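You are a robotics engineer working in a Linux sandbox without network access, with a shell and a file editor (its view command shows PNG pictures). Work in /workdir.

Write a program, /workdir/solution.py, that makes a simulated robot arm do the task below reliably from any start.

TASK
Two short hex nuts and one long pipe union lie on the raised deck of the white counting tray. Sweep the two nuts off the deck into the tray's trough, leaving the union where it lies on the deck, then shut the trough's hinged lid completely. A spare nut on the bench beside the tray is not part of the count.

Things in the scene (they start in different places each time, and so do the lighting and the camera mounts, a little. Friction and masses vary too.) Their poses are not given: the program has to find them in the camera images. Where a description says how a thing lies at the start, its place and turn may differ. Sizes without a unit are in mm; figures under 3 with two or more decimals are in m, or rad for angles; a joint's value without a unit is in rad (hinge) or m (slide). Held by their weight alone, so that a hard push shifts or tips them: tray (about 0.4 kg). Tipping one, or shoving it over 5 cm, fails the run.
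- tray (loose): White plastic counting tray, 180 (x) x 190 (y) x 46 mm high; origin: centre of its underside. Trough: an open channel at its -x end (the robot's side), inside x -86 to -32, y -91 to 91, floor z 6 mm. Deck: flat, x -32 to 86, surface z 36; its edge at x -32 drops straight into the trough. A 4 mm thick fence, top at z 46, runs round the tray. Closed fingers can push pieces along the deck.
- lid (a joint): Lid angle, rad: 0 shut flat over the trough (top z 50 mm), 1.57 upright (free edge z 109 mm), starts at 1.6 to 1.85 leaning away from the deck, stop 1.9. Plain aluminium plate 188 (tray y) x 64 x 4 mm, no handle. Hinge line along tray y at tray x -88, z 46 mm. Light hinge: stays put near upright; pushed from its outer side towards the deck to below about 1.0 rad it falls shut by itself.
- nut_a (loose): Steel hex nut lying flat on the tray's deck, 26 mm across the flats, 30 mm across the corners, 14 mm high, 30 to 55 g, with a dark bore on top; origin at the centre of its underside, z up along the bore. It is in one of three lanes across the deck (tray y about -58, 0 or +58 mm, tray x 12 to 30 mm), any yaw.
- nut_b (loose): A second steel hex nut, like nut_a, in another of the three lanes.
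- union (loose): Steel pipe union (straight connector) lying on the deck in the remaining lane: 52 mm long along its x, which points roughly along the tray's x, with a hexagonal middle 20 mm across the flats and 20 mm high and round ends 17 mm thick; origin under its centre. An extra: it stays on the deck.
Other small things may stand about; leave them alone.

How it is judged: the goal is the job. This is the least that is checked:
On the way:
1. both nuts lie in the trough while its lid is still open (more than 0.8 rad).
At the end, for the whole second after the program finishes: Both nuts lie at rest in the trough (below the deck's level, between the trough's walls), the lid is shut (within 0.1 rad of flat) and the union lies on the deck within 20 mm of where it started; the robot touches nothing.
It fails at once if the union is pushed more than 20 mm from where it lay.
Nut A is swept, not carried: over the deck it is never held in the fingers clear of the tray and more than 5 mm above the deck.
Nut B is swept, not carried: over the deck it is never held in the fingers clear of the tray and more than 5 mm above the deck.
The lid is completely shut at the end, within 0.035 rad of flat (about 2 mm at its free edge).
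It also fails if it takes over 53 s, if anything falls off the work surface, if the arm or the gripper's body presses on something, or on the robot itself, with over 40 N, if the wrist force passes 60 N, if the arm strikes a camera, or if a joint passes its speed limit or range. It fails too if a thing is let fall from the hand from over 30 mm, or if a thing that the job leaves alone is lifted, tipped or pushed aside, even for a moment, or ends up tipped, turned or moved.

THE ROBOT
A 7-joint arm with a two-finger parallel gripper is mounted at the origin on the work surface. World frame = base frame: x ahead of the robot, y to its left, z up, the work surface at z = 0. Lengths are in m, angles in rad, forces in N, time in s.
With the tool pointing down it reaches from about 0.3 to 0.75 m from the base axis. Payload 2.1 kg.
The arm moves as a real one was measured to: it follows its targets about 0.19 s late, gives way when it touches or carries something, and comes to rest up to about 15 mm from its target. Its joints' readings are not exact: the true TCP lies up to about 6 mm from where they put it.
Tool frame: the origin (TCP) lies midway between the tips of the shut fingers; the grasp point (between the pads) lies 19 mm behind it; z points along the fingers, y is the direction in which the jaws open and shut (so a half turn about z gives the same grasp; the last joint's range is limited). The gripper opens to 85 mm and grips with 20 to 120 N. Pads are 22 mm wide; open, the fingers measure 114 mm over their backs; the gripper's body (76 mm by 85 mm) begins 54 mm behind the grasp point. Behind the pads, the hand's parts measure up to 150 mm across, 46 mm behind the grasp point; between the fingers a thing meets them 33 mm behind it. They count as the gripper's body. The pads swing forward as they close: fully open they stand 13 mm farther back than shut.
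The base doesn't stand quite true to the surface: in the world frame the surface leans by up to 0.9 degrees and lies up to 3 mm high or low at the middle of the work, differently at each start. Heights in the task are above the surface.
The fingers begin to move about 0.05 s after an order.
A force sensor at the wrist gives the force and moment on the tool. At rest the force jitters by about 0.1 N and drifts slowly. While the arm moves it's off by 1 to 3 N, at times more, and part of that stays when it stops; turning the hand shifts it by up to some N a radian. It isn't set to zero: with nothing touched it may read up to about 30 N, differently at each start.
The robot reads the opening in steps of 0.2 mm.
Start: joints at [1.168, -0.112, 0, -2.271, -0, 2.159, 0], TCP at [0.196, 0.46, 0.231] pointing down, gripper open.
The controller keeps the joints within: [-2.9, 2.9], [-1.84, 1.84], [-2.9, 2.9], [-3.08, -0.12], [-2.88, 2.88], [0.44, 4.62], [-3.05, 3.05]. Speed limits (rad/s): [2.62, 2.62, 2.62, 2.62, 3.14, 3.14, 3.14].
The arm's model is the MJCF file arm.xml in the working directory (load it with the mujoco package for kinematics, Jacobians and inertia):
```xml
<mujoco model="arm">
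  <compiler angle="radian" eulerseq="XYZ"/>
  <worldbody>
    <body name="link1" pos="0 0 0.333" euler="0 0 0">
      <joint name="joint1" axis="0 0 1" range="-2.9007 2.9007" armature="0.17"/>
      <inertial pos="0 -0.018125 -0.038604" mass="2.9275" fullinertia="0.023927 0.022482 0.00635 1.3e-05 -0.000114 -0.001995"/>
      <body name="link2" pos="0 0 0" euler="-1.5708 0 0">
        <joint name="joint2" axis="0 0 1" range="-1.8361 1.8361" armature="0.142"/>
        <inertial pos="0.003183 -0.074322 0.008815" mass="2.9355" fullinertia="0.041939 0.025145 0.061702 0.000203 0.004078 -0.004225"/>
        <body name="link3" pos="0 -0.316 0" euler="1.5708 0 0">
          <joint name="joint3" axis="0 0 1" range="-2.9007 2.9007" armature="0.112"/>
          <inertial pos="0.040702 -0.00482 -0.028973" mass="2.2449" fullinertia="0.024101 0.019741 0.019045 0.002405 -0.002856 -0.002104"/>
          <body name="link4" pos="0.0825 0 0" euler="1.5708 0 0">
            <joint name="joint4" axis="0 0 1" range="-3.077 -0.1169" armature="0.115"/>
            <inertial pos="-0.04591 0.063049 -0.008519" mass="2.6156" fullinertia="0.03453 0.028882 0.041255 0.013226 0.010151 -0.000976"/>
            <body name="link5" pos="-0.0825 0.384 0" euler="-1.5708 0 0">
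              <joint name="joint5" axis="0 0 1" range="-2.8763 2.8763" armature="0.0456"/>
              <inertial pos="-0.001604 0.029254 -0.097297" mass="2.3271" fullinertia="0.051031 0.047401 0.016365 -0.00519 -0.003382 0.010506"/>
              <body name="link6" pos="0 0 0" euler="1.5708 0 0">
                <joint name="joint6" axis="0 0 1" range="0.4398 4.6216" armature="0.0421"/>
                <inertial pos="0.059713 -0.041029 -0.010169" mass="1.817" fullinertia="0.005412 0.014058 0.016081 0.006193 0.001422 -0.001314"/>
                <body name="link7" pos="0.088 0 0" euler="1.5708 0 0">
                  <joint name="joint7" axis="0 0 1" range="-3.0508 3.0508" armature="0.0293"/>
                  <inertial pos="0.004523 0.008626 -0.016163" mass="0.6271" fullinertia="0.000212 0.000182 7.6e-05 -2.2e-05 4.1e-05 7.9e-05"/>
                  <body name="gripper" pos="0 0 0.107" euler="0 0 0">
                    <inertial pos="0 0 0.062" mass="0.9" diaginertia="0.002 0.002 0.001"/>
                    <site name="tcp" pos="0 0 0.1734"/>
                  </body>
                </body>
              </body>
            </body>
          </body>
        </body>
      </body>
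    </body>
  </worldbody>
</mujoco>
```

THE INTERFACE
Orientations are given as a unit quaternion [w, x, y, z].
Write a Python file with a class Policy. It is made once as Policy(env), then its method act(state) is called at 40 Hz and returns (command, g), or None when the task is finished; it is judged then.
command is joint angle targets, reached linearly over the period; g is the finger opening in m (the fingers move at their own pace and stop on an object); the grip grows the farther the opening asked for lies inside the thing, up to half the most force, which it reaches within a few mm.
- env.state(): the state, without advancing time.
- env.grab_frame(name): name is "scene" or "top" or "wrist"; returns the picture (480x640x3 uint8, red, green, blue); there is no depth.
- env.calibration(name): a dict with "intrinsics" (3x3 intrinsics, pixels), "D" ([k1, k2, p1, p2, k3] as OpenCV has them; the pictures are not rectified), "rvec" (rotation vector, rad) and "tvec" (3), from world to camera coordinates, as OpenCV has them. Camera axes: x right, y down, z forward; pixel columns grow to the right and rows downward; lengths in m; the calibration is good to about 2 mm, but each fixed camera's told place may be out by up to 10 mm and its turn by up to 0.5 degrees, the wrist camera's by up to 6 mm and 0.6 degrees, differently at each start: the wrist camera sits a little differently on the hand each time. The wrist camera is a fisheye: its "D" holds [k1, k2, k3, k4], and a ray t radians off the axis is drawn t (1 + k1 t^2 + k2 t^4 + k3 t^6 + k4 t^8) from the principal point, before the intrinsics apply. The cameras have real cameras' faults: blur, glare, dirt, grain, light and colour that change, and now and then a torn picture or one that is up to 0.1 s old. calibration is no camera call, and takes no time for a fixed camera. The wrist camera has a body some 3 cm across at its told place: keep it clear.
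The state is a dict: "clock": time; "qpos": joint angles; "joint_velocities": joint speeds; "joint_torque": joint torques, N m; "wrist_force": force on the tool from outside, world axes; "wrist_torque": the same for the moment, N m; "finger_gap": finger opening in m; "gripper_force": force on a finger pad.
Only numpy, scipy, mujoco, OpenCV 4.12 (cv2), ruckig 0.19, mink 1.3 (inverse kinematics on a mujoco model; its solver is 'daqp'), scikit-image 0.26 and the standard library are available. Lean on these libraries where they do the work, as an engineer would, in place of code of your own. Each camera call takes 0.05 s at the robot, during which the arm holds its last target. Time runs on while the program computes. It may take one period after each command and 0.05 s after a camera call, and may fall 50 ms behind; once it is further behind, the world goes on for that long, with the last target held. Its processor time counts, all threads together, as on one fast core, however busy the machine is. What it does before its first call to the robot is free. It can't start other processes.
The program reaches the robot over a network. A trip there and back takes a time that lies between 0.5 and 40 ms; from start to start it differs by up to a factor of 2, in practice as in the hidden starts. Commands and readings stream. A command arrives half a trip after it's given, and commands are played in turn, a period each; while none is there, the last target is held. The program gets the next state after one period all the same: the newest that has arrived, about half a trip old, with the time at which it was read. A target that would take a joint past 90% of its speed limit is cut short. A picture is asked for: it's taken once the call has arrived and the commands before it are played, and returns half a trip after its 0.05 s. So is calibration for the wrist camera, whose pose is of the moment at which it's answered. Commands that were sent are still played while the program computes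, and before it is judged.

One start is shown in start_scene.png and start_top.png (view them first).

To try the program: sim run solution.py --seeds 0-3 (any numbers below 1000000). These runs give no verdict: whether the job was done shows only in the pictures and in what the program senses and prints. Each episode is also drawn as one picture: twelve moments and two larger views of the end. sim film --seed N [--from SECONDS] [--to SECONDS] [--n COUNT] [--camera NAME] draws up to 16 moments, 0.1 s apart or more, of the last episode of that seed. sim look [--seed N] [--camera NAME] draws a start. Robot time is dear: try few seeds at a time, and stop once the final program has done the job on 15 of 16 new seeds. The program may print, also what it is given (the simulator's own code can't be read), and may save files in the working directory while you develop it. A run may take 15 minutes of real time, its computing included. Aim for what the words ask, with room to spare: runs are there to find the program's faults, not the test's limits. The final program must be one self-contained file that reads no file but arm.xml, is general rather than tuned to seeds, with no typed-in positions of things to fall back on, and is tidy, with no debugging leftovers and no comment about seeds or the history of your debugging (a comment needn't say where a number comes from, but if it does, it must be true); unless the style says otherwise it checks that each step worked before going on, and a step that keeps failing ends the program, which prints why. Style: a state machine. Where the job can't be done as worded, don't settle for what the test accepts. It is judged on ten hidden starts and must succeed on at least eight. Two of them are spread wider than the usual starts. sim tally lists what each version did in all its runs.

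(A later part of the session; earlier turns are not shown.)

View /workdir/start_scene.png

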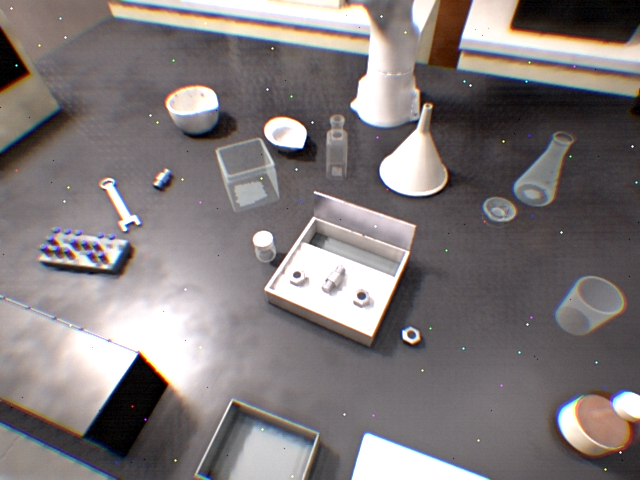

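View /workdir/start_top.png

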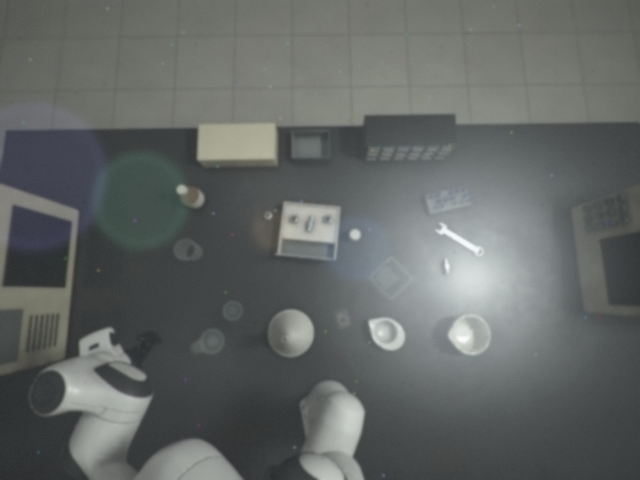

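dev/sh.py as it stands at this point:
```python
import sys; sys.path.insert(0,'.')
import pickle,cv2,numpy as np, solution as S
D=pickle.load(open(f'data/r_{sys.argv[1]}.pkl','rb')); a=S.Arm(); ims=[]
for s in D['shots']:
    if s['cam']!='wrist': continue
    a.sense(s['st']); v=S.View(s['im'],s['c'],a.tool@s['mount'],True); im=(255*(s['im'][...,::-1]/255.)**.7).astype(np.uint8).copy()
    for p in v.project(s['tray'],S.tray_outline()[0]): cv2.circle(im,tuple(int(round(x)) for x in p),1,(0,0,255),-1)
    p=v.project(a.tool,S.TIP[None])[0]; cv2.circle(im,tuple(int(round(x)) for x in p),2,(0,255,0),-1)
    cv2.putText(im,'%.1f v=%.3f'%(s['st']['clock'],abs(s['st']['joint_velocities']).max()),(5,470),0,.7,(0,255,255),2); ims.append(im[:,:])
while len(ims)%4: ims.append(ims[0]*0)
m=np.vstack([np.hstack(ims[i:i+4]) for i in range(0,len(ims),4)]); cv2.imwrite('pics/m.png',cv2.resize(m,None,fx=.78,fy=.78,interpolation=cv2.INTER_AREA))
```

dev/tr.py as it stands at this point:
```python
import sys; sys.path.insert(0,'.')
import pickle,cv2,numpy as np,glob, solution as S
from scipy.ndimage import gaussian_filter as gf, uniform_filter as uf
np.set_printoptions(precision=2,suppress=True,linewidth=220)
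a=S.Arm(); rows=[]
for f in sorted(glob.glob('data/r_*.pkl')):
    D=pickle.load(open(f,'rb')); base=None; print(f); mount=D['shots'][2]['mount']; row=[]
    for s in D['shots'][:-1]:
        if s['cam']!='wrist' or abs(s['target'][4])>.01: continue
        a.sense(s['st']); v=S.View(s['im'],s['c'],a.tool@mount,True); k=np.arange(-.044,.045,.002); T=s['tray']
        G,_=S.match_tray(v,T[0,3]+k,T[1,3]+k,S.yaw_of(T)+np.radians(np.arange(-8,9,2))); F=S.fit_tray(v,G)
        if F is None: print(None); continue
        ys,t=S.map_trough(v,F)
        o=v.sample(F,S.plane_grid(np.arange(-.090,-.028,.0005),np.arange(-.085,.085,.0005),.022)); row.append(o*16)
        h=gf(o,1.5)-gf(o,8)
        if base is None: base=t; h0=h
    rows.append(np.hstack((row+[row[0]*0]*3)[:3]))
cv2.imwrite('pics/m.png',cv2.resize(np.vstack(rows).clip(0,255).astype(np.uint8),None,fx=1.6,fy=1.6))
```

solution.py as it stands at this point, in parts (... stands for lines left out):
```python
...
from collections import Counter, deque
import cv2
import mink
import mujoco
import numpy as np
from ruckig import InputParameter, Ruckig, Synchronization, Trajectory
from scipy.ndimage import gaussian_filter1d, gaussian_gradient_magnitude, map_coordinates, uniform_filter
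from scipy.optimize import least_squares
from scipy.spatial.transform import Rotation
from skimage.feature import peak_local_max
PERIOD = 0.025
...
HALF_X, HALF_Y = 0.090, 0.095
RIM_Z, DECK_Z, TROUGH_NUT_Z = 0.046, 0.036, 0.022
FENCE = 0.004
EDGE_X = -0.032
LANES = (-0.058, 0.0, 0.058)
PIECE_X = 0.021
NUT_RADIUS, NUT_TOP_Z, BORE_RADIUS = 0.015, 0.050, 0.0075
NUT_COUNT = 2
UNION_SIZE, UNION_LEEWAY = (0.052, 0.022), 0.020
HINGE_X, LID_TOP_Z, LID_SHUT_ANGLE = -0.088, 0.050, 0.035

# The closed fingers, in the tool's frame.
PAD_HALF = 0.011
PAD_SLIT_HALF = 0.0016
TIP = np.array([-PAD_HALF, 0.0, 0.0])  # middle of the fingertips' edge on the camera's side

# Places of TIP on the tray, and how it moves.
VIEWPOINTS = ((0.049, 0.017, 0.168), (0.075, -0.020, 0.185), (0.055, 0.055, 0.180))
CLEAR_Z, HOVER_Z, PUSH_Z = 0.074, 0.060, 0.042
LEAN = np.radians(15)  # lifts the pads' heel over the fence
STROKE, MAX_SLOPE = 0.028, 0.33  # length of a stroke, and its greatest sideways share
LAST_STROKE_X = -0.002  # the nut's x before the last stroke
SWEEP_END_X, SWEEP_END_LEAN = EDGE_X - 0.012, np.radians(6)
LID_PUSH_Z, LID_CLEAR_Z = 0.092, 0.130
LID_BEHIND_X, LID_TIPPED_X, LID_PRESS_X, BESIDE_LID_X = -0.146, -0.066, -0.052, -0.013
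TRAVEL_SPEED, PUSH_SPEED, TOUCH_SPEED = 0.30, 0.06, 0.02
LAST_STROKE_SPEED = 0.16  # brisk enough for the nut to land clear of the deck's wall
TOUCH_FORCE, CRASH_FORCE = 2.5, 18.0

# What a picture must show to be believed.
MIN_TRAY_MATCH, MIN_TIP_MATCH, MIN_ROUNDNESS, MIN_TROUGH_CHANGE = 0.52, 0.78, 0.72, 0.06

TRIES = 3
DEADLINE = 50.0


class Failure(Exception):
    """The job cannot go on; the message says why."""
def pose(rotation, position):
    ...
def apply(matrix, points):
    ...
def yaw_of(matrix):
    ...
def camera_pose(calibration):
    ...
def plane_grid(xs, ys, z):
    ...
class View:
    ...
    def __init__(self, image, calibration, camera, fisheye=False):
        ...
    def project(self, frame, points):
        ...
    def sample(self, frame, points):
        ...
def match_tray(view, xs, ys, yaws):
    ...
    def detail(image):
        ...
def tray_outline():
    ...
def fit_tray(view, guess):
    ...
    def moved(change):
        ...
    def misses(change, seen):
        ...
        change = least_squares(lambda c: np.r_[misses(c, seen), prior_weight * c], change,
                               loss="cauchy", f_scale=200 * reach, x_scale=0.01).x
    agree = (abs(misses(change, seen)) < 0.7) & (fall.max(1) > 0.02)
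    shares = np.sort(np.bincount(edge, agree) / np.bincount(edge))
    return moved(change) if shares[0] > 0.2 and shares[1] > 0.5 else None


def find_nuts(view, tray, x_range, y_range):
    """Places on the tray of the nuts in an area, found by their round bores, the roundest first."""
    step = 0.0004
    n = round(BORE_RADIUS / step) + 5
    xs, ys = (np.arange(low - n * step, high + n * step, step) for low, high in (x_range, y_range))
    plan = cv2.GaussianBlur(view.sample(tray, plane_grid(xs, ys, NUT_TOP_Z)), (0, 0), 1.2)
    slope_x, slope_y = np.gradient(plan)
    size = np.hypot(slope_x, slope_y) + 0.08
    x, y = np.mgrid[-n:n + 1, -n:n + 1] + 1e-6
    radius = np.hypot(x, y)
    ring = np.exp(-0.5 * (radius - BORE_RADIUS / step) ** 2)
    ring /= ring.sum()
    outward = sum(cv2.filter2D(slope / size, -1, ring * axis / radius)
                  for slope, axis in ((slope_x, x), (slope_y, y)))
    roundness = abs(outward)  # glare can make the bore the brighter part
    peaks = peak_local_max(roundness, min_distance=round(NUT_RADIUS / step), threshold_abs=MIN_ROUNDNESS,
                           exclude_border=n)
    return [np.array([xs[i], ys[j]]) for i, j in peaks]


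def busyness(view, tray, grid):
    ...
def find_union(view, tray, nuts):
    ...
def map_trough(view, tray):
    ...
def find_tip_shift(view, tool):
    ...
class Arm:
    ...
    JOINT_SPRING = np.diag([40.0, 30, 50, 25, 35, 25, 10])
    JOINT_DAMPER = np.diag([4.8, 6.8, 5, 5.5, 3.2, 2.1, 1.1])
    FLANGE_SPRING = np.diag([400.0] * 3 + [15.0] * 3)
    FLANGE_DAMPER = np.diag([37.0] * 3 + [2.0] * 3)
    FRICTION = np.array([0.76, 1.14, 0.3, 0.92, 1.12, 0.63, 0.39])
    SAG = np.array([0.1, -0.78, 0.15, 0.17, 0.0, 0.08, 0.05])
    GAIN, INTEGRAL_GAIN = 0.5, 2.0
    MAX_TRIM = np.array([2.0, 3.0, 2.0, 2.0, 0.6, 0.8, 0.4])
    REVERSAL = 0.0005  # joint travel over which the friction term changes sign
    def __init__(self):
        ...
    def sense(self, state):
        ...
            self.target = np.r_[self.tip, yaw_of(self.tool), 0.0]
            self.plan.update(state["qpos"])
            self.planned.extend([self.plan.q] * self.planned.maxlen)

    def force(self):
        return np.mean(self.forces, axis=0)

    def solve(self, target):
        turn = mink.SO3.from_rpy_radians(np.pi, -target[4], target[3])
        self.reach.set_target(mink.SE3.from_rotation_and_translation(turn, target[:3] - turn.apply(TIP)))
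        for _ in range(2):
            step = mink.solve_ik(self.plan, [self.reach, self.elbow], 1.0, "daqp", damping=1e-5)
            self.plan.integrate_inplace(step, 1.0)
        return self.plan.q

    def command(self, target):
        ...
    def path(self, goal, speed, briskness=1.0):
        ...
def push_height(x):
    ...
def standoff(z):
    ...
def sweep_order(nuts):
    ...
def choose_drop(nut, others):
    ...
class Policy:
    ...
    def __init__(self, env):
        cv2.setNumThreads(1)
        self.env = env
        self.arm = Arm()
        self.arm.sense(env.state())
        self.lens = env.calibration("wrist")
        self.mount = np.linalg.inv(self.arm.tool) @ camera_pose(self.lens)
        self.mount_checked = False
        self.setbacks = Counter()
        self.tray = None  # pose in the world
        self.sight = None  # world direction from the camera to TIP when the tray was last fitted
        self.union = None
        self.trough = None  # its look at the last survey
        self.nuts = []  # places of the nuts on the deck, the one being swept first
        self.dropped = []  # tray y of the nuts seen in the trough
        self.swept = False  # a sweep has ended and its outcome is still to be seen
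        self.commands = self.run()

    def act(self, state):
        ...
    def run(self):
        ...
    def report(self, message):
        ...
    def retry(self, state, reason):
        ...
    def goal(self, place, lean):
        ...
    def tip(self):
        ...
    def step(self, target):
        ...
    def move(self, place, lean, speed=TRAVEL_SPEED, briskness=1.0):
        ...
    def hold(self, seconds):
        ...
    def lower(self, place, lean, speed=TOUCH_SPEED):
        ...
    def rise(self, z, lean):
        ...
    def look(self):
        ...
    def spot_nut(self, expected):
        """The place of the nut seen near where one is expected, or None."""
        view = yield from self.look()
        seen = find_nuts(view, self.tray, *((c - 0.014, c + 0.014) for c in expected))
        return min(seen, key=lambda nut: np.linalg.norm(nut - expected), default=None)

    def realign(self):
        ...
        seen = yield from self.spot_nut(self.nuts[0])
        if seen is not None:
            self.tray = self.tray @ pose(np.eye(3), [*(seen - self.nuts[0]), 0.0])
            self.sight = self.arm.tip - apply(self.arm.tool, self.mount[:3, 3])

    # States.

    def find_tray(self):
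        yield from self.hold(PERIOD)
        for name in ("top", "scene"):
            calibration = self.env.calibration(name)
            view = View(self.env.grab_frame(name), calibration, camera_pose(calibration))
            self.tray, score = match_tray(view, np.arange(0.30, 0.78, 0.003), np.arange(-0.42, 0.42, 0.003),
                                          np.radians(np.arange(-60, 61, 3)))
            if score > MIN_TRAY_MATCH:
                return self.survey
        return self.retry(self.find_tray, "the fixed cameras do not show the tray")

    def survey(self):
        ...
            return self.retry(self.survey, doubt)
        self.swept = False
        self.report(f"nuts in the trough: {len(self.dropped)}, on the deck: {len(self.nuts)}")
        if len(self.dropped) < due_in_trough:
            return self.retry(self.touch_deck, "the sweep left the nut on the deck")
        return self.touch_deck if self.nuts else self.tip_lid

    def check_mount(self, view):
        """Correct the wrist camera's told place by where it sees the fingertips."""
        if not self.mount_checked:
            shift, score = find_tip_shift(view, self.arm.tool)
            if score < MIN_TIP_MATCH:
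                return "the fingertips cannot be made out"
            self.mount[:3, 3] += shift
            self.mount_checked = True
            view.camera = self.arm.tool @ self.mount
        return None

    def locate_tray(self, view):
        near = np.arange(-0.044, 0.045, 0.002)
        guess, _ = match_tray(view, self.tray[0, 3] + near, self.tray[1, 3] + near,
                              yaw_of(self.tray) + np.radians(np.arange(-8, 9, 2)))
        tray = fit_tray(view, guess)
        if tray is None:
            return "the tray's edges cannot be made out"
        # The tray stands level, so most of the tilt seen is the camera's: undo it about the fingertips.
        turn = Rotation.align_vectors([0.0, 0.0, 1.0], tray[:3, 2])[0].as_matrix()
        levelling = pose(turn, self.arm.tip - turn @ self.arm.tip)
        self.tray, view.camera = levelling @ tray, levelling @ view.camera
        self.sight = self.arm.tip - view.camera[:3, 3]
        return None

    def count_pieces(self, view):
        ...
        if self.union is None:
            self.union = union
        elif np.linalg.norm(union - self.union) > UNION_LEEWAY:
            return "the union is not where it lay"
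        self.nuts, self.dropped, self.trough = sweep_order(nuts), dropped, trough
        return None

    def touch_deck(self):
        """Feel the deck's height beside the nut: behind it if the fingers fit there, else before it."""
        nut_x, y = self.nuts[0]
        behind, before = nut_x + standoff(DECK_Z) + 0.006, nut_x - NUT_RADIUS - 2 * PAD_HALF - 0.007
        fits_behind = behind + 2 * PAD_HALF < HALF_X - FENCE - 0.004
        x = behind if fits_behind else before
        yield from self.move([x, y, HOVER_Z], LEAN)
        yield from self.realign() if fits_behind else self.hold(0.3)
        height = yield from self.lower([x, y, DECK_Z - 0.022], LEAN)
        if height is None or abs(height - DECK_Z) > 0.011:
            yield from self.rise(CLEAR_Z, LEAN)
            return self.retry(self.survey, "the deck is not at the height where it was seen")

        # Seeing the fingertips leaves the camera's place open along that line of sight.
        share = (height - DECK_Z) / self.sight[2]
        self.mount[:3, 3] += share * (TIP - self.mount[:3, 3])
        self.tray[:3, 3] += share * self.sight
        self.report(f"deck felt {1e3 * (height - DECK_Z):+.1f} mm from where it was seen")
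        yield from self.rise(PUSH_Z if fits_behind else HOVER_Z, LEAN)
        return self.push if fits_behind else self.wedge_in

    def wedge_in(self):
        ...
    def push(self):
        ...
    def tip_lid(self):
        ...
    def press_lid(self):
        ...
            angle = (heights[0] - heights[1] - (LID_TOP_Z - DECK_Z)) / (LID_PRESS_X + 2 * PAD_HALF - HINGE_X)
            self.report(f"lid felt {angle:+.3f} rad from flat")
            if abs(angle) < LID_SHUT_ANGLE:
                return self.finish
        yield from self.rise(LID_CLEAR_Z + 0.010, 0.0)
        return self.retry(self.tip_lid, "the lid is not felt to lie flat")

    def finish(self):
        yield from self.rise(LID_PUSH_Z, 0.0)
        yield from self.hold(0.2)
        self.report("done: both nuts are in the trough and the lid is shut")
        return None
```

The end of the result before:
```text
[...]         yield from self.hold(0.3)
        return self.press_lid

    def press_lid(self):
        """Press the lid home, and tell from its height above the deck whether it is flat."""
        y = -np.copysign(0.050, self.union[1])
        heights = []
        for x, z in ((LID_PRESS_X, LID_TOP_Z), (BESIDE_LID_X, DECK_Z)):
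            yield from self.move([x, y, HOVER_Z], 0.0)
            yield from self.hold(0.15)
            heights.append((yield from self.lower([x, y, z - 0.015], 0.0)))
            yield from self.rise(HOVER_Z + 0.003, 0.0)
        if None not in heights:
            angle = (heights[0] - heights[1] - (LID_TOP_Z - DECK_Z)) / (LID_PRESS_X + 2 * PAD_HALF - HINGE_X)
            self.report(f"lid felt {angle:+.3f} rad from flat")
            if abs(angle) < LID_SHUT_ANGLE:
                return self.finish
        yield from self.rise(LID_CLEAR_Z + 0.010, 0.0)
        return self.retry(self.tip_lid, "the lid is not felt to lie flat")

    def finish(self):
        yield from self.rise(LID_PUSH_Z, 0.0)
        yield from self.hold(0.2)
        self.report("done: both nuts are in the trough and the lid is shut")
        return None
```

```bash
cd /workdir; python - <<'E'
s=open('solution.py').read()
def rep(a,b):
    global s
    assert s.count(a)==1,(s.count(a),a)
    s=s.replace(a,b)
rep("(0.075, -0.020, 0.185), (0.055, 0.055, 0.180))","(0.058, -0.055, 0.180), (0.058, 0.089, 0.180))")
rep("# world direction from the camera to TIP when the tray was last fitted","# from the camera to TIP, in the world, when the tray's pose was last set")
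rep("        yield from self.realign() if fits_behind else self.hold(0.3)\n","        if fits_behind:\n            yield from self.realign()\n        else:\n            yield from self.hold(0.3)\n")
rep('''    def check_mount(self, view):''','''    # The survey's checks. Each returns its doubt about the picture, or None.

    def check_mount(self, view):''')
a=s.index("    # The survey's checks."); b=s.index("    def touch_deck(")
blk=s[a:b]; s=s[:a]+s[b:]
rep("    # States.\n",blk+"    # States.\n")
rep("    def locate_tray(self, view):\n",'    def locate_tray(self, view):\n        """Fit the tray\'s pose near the last one."""\n')
rep("    def find_tray(self):\n",'    def find_tray(self):\n        """Search the bench within reach for the tray, its trough towards the robot."""\n')
rep("    def finish(self):\n",'    def finish(self):\n        """Lift the hand clear of everything."""\n')
rep("    def solve(self, target):\n",'    def solve(self, target):\n        """Joint angles for a target next to the last one."""\n')
open('solution.py','w').write(s)
E
cat > dev/fault.py <<'E'

_Q=Policy
class Policy(_Q):
    """fault injection: refuse some survey pictures, and mis-aim one push"""
    def __init__(s,env): s._n=0; s._k=0; super().__init__(env)
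    def count_pieces(s,view):
        s._n+=1
        if s._n in (1,3,4):
            print('   would see',np.array(find_nuts(view,s.tray,(-.032,.075),(-.08,.08))).ravel()*1e3); return 'forced'
        return super().count_pieces(view)
    def spot_nut(s,e):
        r=yield from super().spot_nut(e); s._k+=1
        if s._k==2 and r is not None: r=r+[0,-np.sign(s.union[1]-r[1])*0.017]
        return r
E
cat solution.py dev/wrap.py > dev/dbg.py; cat dev/dbg.py dev/fault.py > dev/dbgf.py; mv data/r_*.pkl data/old/; sim run dev/dbg.py --seeds 48,19,6; sim run dev/dbgf.py --seeds 38
```

```text
seed 48: ran (33.31 s, 0.91 s of it while the program computed)
  peaks (forces smoothed over 0.04 s; joint_speed as a share of its limit): {'wrist_N': 6.8, 'joint_speed': 0.51}
  printed:
    data/r_1553.pkl
       tray [674.3 -91.    2.7] [0.  0.  6.7] nuts [ 24. -56.  26.  -2.] union [22.  57.5]
      3.2 s  nuts in the trough: 0, on the deck: 2
      6.6 s  deck felt -1.2 mm from where it was seen
       tray [675.2 -91.    2. ] [0.  0.  6.9] nuts [26. -2.] union [22.  57.5]
     11.6 s  nuts in the trough: 1, on the deck: 1
     14.8 s  deck felt -0.8 mm from where it was seen
       tray [676.  -91.2   0.9] [0.  0.  6.9] nuts [] union [22.  57.5]
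     19.8 s  nuts in the trough: 2, on the deck: 0
     29.5 s  lid felt -0.004 rad from flat
     32.0 s  done: both nuts are in the trough and the lid is shut
seed 19: ran (33.17 s, 1.23 s of it while the program computed)
  peaks (forces smoothed over 0.04 s; joint_speed as a share of its limit): {'wrist_N': 8.33, 'joint_speed': 0.42}
  printed:
    data/r_1477.pkl
       tray [454.5 187.6   4.3] [  0.    0.  -18.7] nuts [ 16.  -52.8  18.8  59.2] union [17.5  1.5]
      3.0 s  nuts in the trough: 0, on the deck: 2
      6.5 s  deck felt -2.6 mm from where it was seen
       tray [456.5 187.8   1.3] [  0.    0.  -18.5] nuts [18.8 59.2] union [17.5  1.5]
     11.3 s  nuts in the trough: 1, on the deck: 1
     14.5 s  deck felt +2.2 mm from where it was seen
       tray [455.8 187.6   3.9] [  0.    0.  -18.6] nuts [] union [17.5  1.5]
     19.4 s  nuts in the trough: 2, on the deck: 0
     29.4 s  lid felt -0.008 rad from flat
     31.9 s  done: both nuts are in the trough and the lid is shut
seed 6: ran (35.42 s, 0.68 s of it while the program computed)
  peaks (forces smoothed over 0.04 s; joint_speed as a share of its limit): {'wrist_N': 6.51, 'joint_speed': 0.5}
  printed:
    data/r_2890.pkl
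       tray [647.1  50.    8.4] [ 0.   0.  -5.8] nuts [-0.4  2.  47.2 48. ] union [ 32.5 -54. ]
      3.0 s  nuts in the trough: 0, on the deck: 2
      6.4 s  deck felt -4.7 mm from where it was seen
       tray [649.9  51.    3.3] [ 0.   0.  -5.8] nuts [47.2 48. ] union [ 32.5 -54. ]
     10.2 s  nuts in the trough: 1, on the deck: 1
     13.3 s  deck felt +0.5 mm from where it was seen
       tray [650.   50.6   3.9] [ 0.   0.  -5.9] nuts [] union [ 32.5 -54. ]
     21.9 s  nuts in the trough: 2, on the deck: 0
     31.6 s  lid felt +0.002 rad from flat
     34.1 s  done: both nuts are in the trough and the lid is shut
seed 6 drawn, picture: /workdir/pics/film_21_6.png
seed 19 drawn, picture: /workdir/pics/film_21_19.png
seed 48 drawn, picture: /workdir/pics/film_21_48.png
3 run
seed 38: ran (39.61 s, 0.94 s of it while the program computed)
  peaks (forces smoothed over 0.04 s; joint_speed as a share of its limit): {'wrist_N': 6.4, 'joint_speed': 0.44}
  printed:
    data/r_264.pkl
       would see [  8.4 -60.8  51.6  56.8]
      3.2 s  in doubt: forced
       tray [ 510.4 -170.7    7.3] [0.  0.  4.3] nuts [  8.4 -60.8  51.6  56.8] union [19.5  1. ]
      4.6 s  nuts in the trough: 0, on the deck: 2
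      7.8 s  deck felt -2.4 mm from where it was seen
       would see [51.6 56.8]
     12.0 s  in doubt: forced
       would see [51.6 56.8]
     13.4 s  in doubt: forced
       tray [ 510.1 -168.6    2.3] [0.  0.  4.6] nuts [51.6 56.4] union [19.5  1. ]
     15.1 s  nuts in the trough: 1, on the deck: 1
     18.1 s  deck felt +0.5 mm from where it was seen
       tray [ 511.7 -170.3    4. ] [0.  0.  4.4] nuts [] union [19.5  1. ]
     26.0 s  nuts in the trough: 2, on the deck: 0
     35.8 s  lid felt -0.010 rad from flat
     38.2 s  done: both nuts are in the trough and the lid is shut
seed 38 drawn, picture: /workdir/pics/film_22_38.png
1 run
```

```bash
cd /workdir; python dev/sh.py 264; cp pics/m.png pics/m2.png; python dev/tr.py >/dev/null; cat > dev/marg.py <<'E'
import sys; sys.path.insert(0,'.')
import pickle,cv2,numpy as np,glob, solution as S
from skimage.feature import peak_local_max as plm
np.set_printoptions(precision=2,suppress=True,linewidth=220)
vals=[]
def spy(r,**k):
    k['threshold_abs']=0.3; p=plm(r,**k); vals[:]=[r[i,j] for i,j in p][:3]; return []
S.peak_local_max=spy; a=S.Arm()
for f in sorted(glob.glob('data/r_*.pkl')+glob.glob('data/old/r_*.pkl')):
    D=pickle.load(open(f,'rb')); s=[s for s in D['shots'] if s['cam']=='wrist'][0]; a.sense(s['st']); v=S.View(s['im'],s['c'],a.tool@s['mount'],True)
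    sh,sc=S.find_tip_shift(v,a.tool); v.camera[:3,3]+=a.tool[:3,:3]@sh; k=np.arange(-.044,.045,.002); T=s['tray']
    G,m=S.match_tray(v,T[0,3]+k,T[1,3]+k,S.yaw_of(T)+np.radians(np.arange(-8,9,2))); F=S.fit_tray(v,G); S.find_nuts(v,F,(-.032,.075),(-.08,.08))
    print(f,'tip',round(sc,2),1e3*sh,'coarse err',1e3*(F-T)[:2,3],'match',round(m,2),'round',np.array(vals))
E
python dev/marg.py
```

View /workdir/pics/m2.png

View /workdir/pics/m.png

View /workdir/pics/film_21_19.png

```text
data/old/r_1302.pkl tip 0.95 [0.56 3.42 0.18] coarse err [ 2.88 -2.92] match 0.5 round [0.94 0.93 0.57]
data/old/r_1318.pkl tip 0.95 [-4.66  2.94  2.18] coarse err [-7.93 -5.73] match 0.52 round [0.92 0.9  0.44]
data/old/r_2764.pkl tip 0.95 [-5.33 -1.45  1.92] coarse err [ 5.23 -0.05] match 0.53 round [0.96 0.94 0.61]
data/old/r_4201.pkl tip 0.95 [-2.29 -1.49  0.72] coarse err [-2.94 -1.66] match 0.49 round [0.92 0.92 0.5 ]
data/old/r_4753.pkl tip 0.98 [ 1.17  0.6  -0.39] coarse err [11.48 -5.52] match 0.61 round [0.96 0.93 0.56]
data/old/r_785.pkl tip 0.96 [ 3.22  1.62 -1.08] coarse err [ 3.25 -6.9 ] match 0.62 round [0.96 0.95 0.44]
data/old/r_787.pkl tip 0.96 [ 2.7   2.75 -0.74] coarse err [-5.39  1.94] match 0.65 round [0.93 0.92 0.56]
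data/old/r_842.pkl tip 0.95 [-0.3   1.41  0.29] coarse err [ -7.3  -12.46] match 0.41 round [0.95 0.94 0.53]
data/r_1477.pkl tip 0.95 [-3.08 -2.03  0.97] coarse err [ -2.6  -11.12] match 0.61 round [0.94 0.94 0.59]
data/r_1553.pkl tip 0.96 [ 3.41 -2.55 -1.64] coarse err [-7.85 -0.02] match 0.61 round [0.94 0.94 0.62]
data/r_264.pkl tip 0.97 [-4.73  2.26  2.13] coarse err [ -4.48 -12.78] match 0.43 round [0.95 0.93 0.64]
data/r_2890.pkl tip 0.96 [-3.06  3.21  1.58] coarse err [ 5.13 -3.9 ] match 0.55 round [0.95 0.94 0.49]
```

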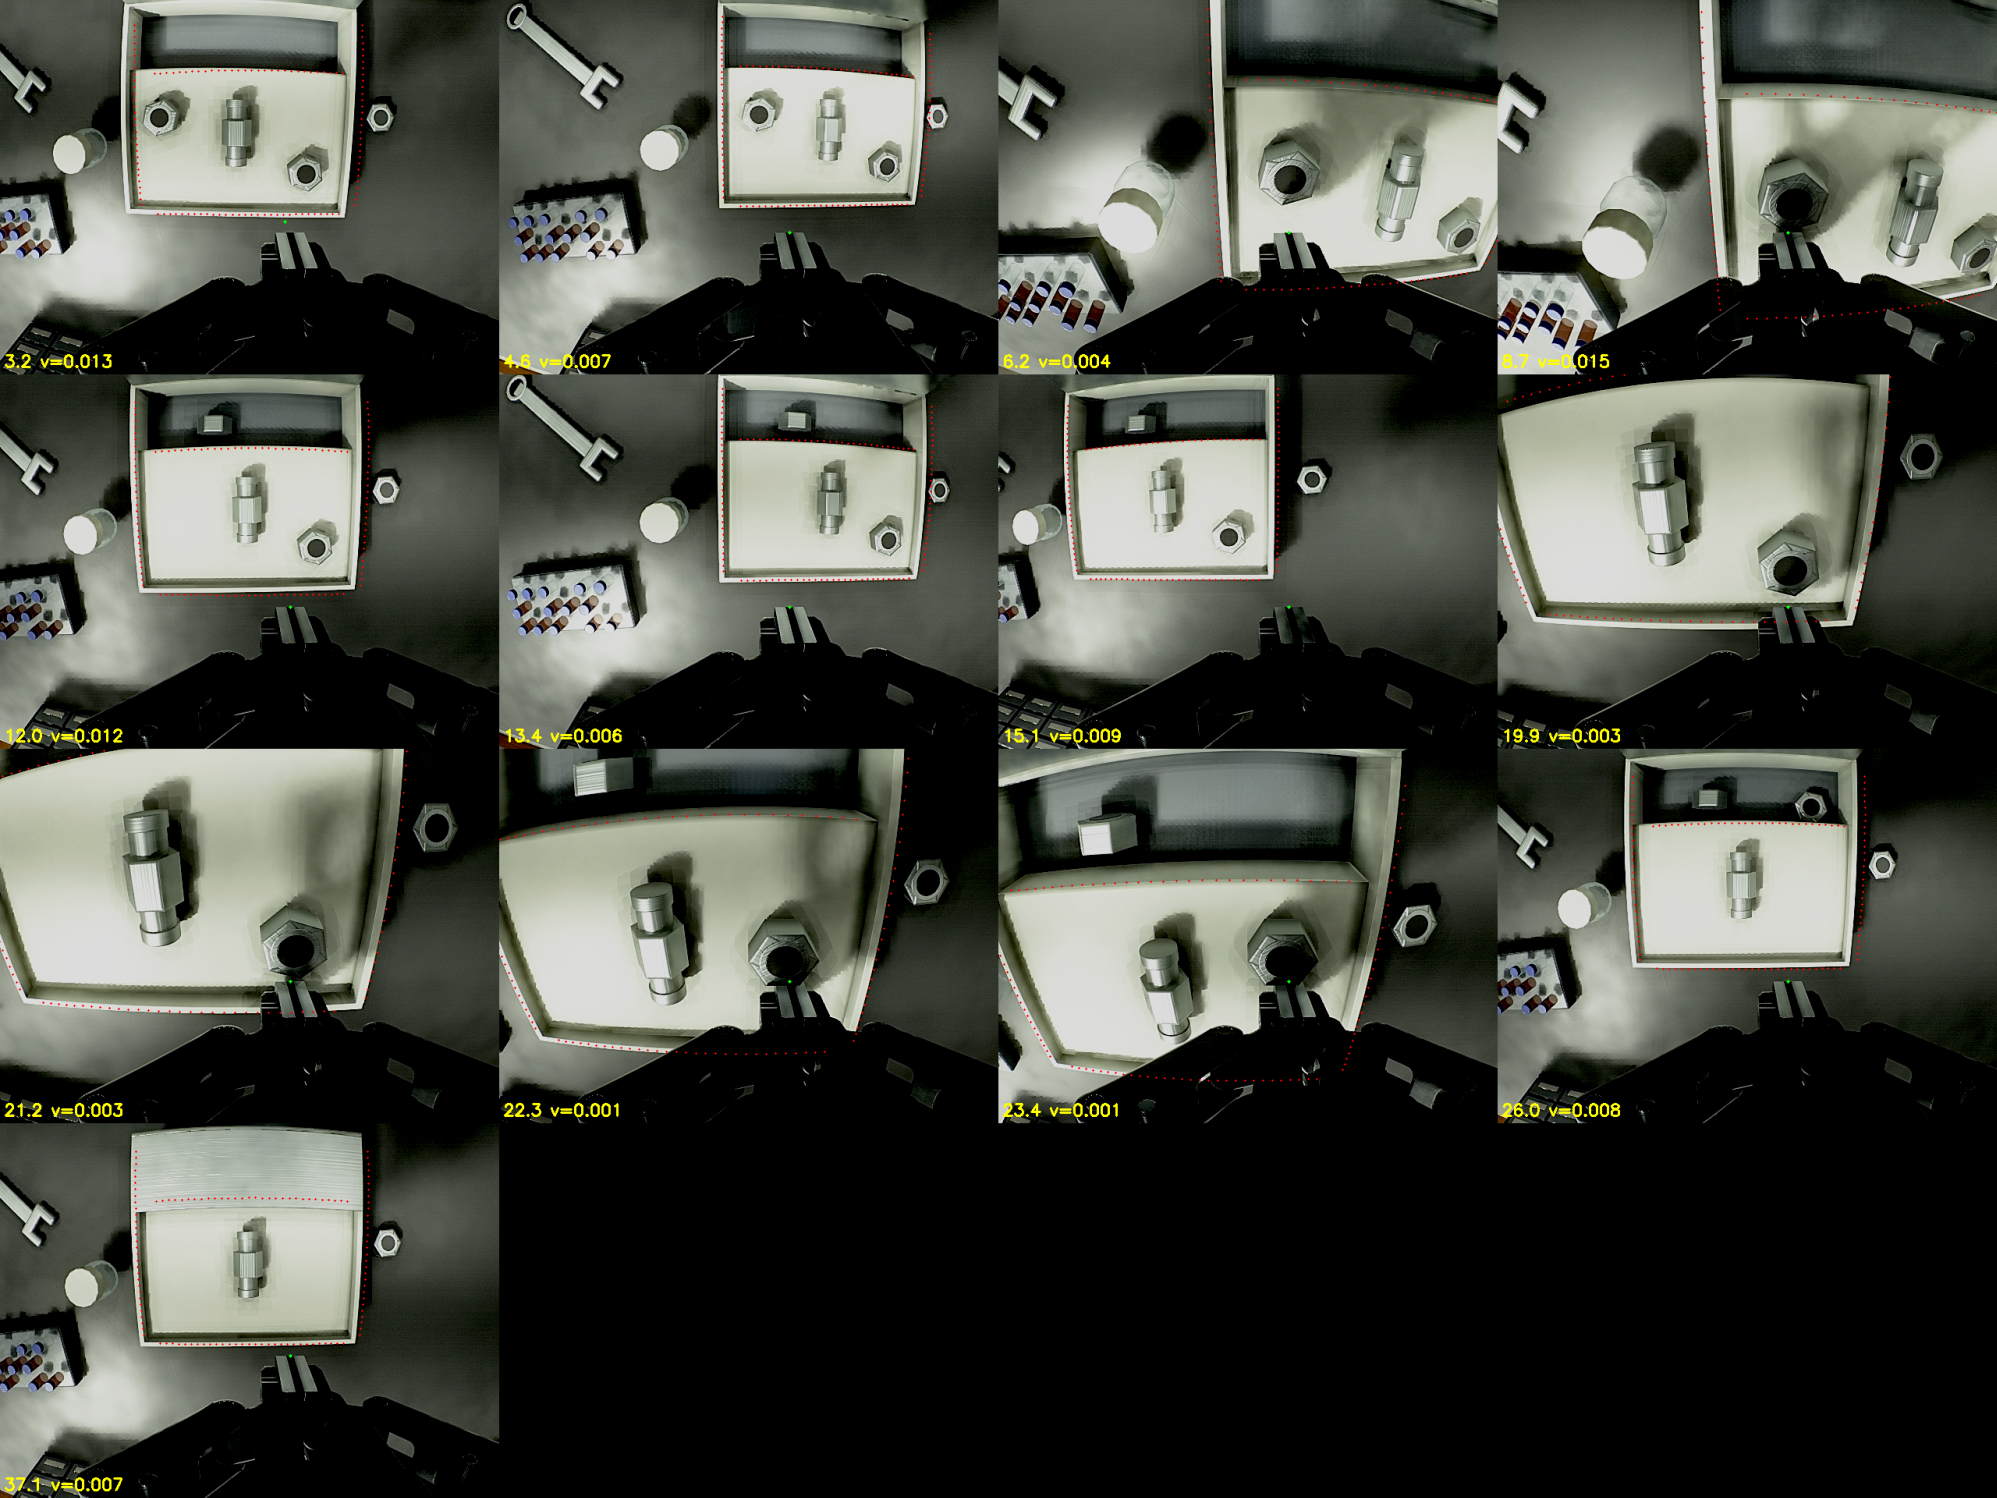

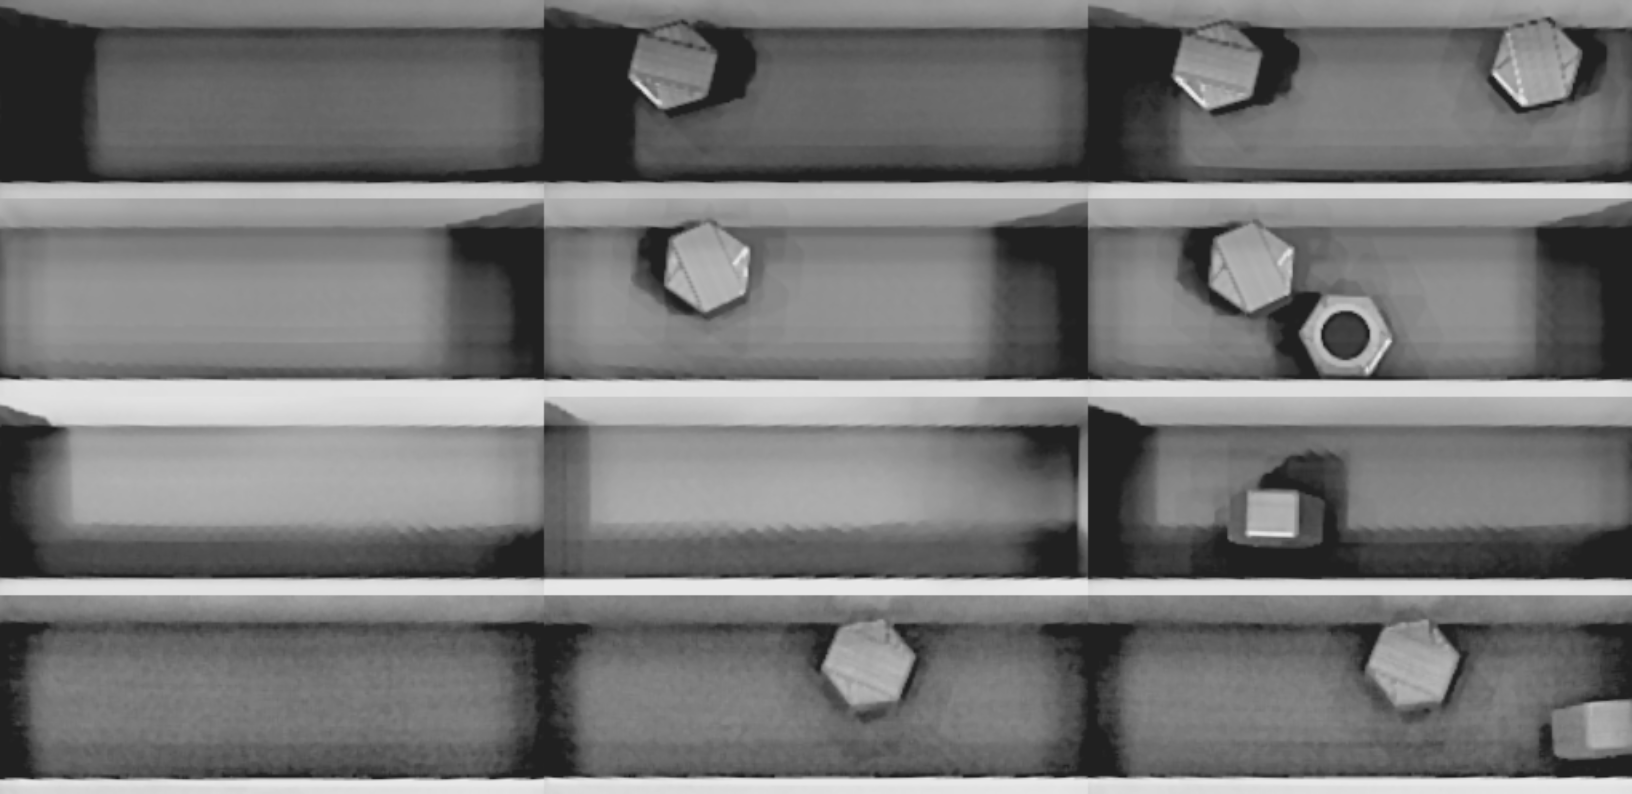

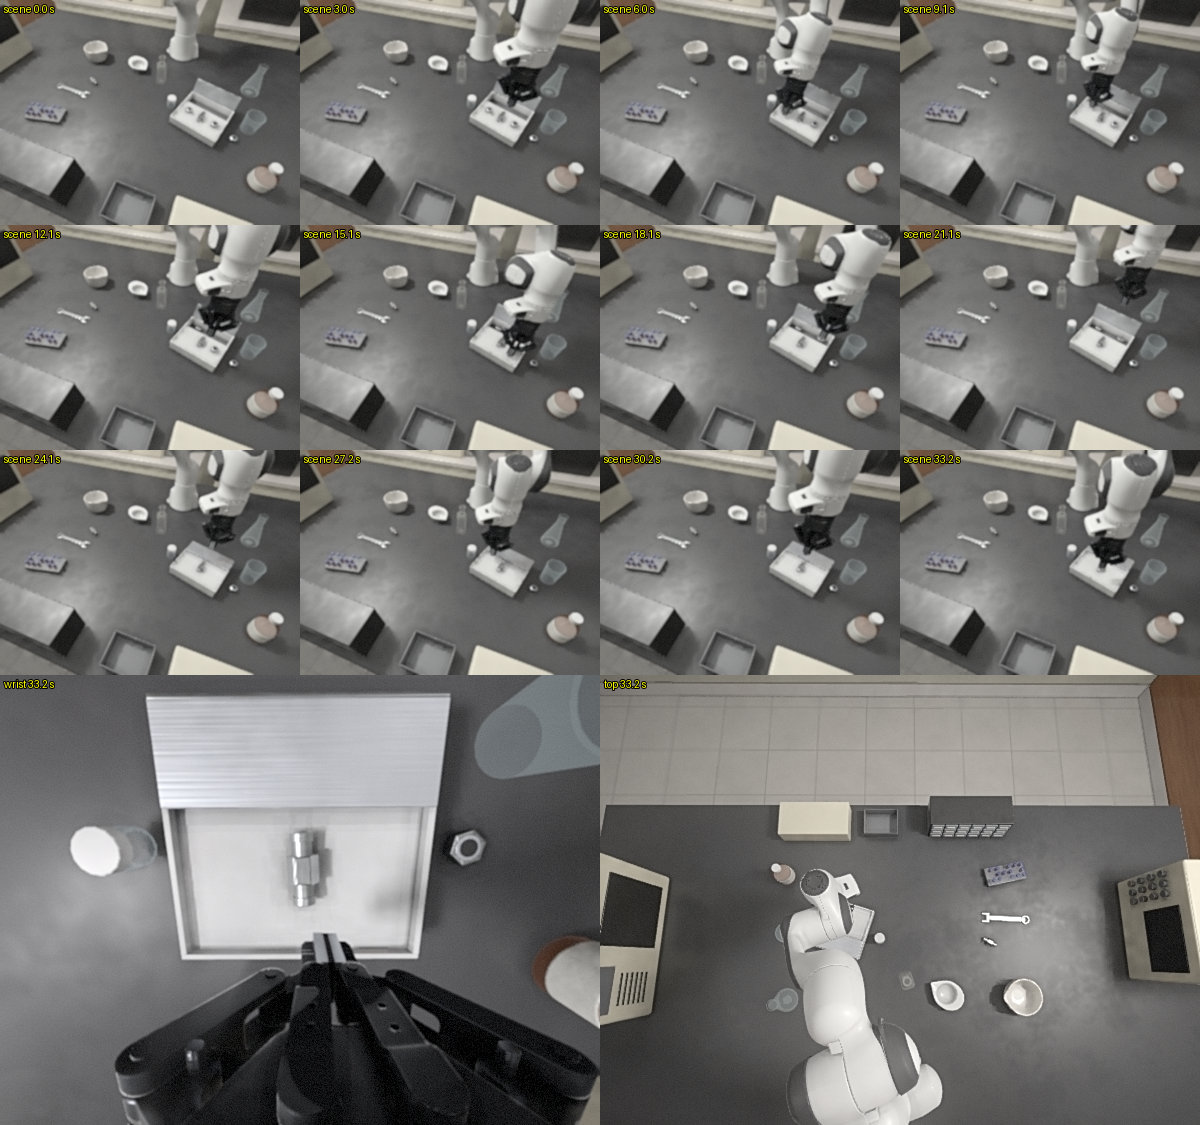

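```bash
cd /workdir; cat > dev/marg2.py <<'E'
import sys; sys.path.insert(0,'.')
import pickle,cv2,numpy as np,glob, solution as S
from skimage.feature import peak_local_max as plm
np.set_printoptions(precision=2,suppress=True,linewidth=220)
vals=[]
def spy(r,**k):
    k['threshold_abs']=0.1; k['min_distance']=8; p=plm(r,**k); vals[:]=[r[i,j] for i,j in p][:2]; return p[:1]
S.peak_local_max=spy; a=S.Arm()
for f in sorted(glob.glob('data/r_*.pkl')+glob.glob('data/old/r_*.pkl')):
    D=pickle.load(open(f,'rb')); out=[]
    for s in D['shots']:
        if s['cam']!='wrist' or s['target'][4]<.1: continue
        a.sense(s['st']); v=S.View(s['im'],s['c'],a.tool@s['mount'],True); t=S.apply(np.linalg.inv(s['tray']),a.tip)
        e=t[:2]-[.02,0]; S.find_nuts(v,s['tray'],*((c-.014,c+.014) for c in e)); out.append('%.2f/%.2f'%tuple((vals+[0])[:2]))
    print(f,*out)
E
python dev/marg2.py
```

```text
data/old/r_1302.pkl 0.94/0.32 0.92/0.45 0.92/0.49 0.92/0.45 0.90/0.44 0.90/0.54
data/old/r_1318.pkl 0.92/0.34 0.93/0.39 0.92/0.37 0.93/0.36 0.94/0.34 0.93/0.39 0.93/0.36
data/old/r_2764.pkl 0.95/0.33 0.85/0.40 0.94/0.49 0.90/0.46 0.91/0.54 0.72/0.49
data/old/r_4201.pkl 0.92/0.46 0.89/0.48 0.81/0.44 0.93/0.50 0.92/0.48 0.87/0.51 0.89/0.47
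data/old/r_4753.pkl 0.94/0.38 0.94/0.37 0.94/0.37 0.93/0.39 0.92/0.41 0.90/0.37 0.91/0.36
data/old/r_785.pkl 0.92/0.37 0.86/0.43 0.90/0.40 0.88/0.41 0.87/0.44 0.87/0.37 0.92/0.39
data/old/r_787.pkl 0.91/0.45 0.90/0.45 0.89/0.42 0.95/0.45 0.94/0.42 0.90/0.34 0.92/0.41
data/old/r_842.pkl 0.93/0.43 0.89/0.45 0.93/0.48 0.89/0.43 0.82/0.53 0.84/0.52 0.90/0.49
data/r_1477.pkl 0.95/0.33 0.88/0.33 0.92/0.41 0.94/0.32 0.85/0.54 0.93/0.45
data/r_1553.pkl 0.94/0.37 0.93/0.33 0.94/0.46 0.94/0.47 0.92/0.38 0.92/0.40
data/r_264.pkl 0.93/0.47 0.75/0.44 0.90/0.60 0.87/0.43 0.69/0.42 0.51/0.40
data/r_2890.pkl 0.93/0.41 0.93/0.46 0.94/0.40 0.93/0.36 0.92/0.41 0.91/0.42
```

```bash
cd /workdir; python - <<'E'
s=open('solution.py').read()
def rep(a,b):
    global s
    assert s.count(a)==1,(s.count(a),a)
    s=s.replace(a,b)
rep("MIN_TRAY_MATCH, MIN_TIP_MATCH, MIN_ROUNDNESS, MIN_TROUGH_CHANGE = 0.52, 0.78, 0.72, 0.06\n","MIN_TRAY_MATCH, MIN_TIP_MATCH, MIN_TROUGH_CHANGE = 0.52, 0.78, 0.06\nMIN_ROUNDNESS, MIN_SHADED_ROUNDNESS = 0.75, 0.63  # close by, the hand's shadow can hide part of a bore\n")
rep("def find_nuts(view, tray, x_range, y_range):","def find_nuts(view, tray, x_range, y_range, min_roundness=MIN_ROUNDNESS):")
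rep("threshold_abs=MIN_ROUNDNESS","threshold_abs=min_roundness")
rep("*((c - 0.014, c + 0.014) for c in expected))","*((c - 0.014, c + 0.014) for c in expected), MIN_SHADED_ROUNDNESS)")
open('solution.py','w').write(s)
E
cat > dev/fault.py <<'E'

_Q=Policy
class Policy(_Q):
    """fault injection: mis-aim one push, and make the first lid push too short"""
    def __init__(s,env): s._k=0; s._l=0; super().__init__(env)
    def spot_nut(s,e):
        r=yield from super().spot_nut(e); s._k+=1
        if s._k==2 and r is not None: r=r+[0,0.017]
        return r
    def tip_lid(s):
        global LID_TIPPED_X
        s._l+=1; keep=LID_TIPPED_X
        if s._l==1 and s.arm.state['clock']<24: LID_TIPPED_X=-0.135
        r=yield from super().tip_lid(); LID_TIPPED_X=keep; return r
E
cat solution.py dev/wrap.py > dev/dbg.py; cat dev/dbg.py dev/fault.py > dev/dbgf.py; mv data/r_*.pkl data/old/; sim run dev/dbgf.py --seeds 2; python dev/sh.py 2465
```

View /workdir/pics/m.png

```text
seed 2: ran (30.92 s, 0.89 s of it while the program computed)
  peaks (forces smoothed over 0.04 s; joint_speed as a share of its limit): {'wrist_N': 7.2, 'joint_speed': 0.41}
  printed:
    data/r_2465.pkl
       tray [511.1 -50.    0.4] [  0.    0.  -17.3] nuts [-2.  60.8 17.2  0.8] union [ 22.5 -54. ]
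      3.0 s  nuts in the trough: 0, on the deck: 2
      6.3 s  deck felt +0.6 mm from where it was seen
       tray [511.1 -50.6   1.4] [  0.    0.  -17.5] nuts [17.2  0.8] union [ 22.5 -54. ]
     10.4 s  nuts in the trough: 1, on the deck: 1
     13.6 s  deck felt -1.0 mm from where it was seen
       tray [511.7 -50.6   0.3] [  0.    0.  -17.4] nuts [] union [ 22.5 -54. ]
     18.4 s  nuts in the trough: 2, on the deck: 0
     27.1 s  lid felt -0.003 rad from flat
     29.6 s  done: both nuts are in the trough and the lid is shut
seed 2 drawn, picture: /workdir/pics/film_23_2.png
1 run
```

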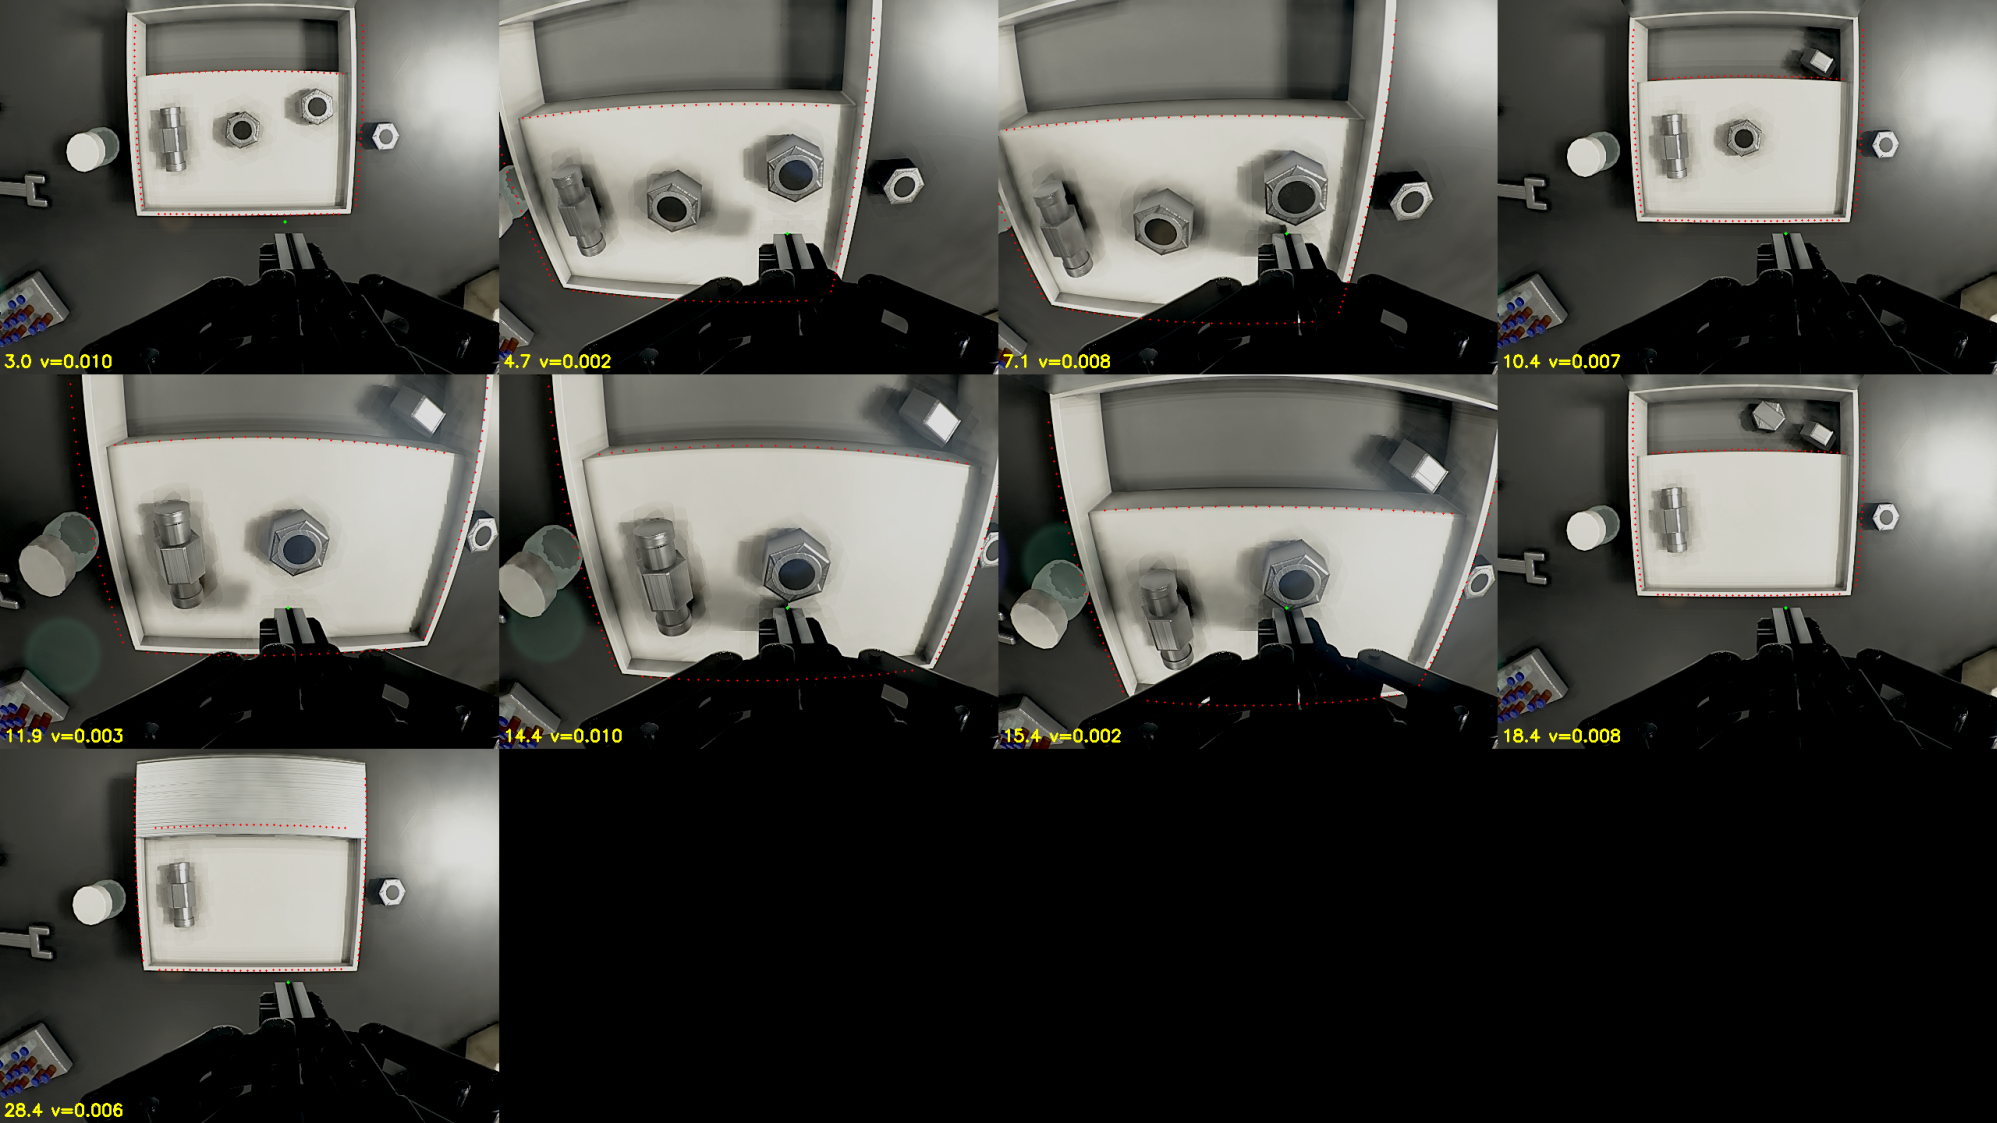

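```bash
cd /workdir; sed -i 's/r=r+\[0,0.017\]/r=r+[0,-0.027]/' dev/fault.py; python - <<'E'
s=open('/workdir/dev/fault.py').read()
s=s[:s.index('        global')]+'''        s._l+=1
        if s._l==1: return s.press_lid
        return (yield from super().tip_lid())
'''
open('/workdir/dev/fault.py','w').write(s)
E
cat dev/dbg.py dev/fault.py > dev/dbgf.py; sim run dev/dbgf.py --seeds 2
```

```text
seed 2: ran (45.07 s, 0.71 s of it while the program computed)
  peaks (forces smoothed over 0.04 s; joint_speed as a share of its limit): {'wrist_N': 6.92, 'joint_speed': 0.4}
  printed:
    data/r_2465.pkl
       tray [510.9 -50.1   0.5] [  0.    0.  -17.3] nuts [-1.6 60.8 17.2  0.8] union [ 22.5 -54. ]
      2.9 s  nuts in the trough: 0, on the deck: 2
      6.0 s  deck felt +0.5 mm from where it was seen
       tray [510.7 -50.5   1.3] [  0.    0.  -17.5] nuts [-8.8 66.  17.2  0.8] union [ 22.5 -54. ]
     10.2 s  nuts in the trough: 0, on the deck: 2
     10.2 s  trying again: the sweep left the nut on the deck
     13.3 s  deck felt -0.3 mm from where it was seen
       tray [511.6 -50.3   0.9] [  0.    0.  -17.7] nuts [17.2  0.8] union [ 22.5 -54. ]
     16.8 s  nuts in the trough: 1, on the deck: 1
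     19.9 s  deck felt -0.5 mm from where it was seen
       tray [512.1 -50.4   0.4] [  0.    0.  -17.6] nuts [] union [ 22.5 -54. ]
     24.7 s  nuts in the trough: 2, on the deck: 0
     32.0 s  trying again: the lid is not felt to lie flat
     41.3 s  lid felt -0.003 rad from flat
     43.8 s  done: both nuts are in the trough and the lid is shut
seed 2 drawn, picture: /workdir/pics/film_24_2.png
1 run
```

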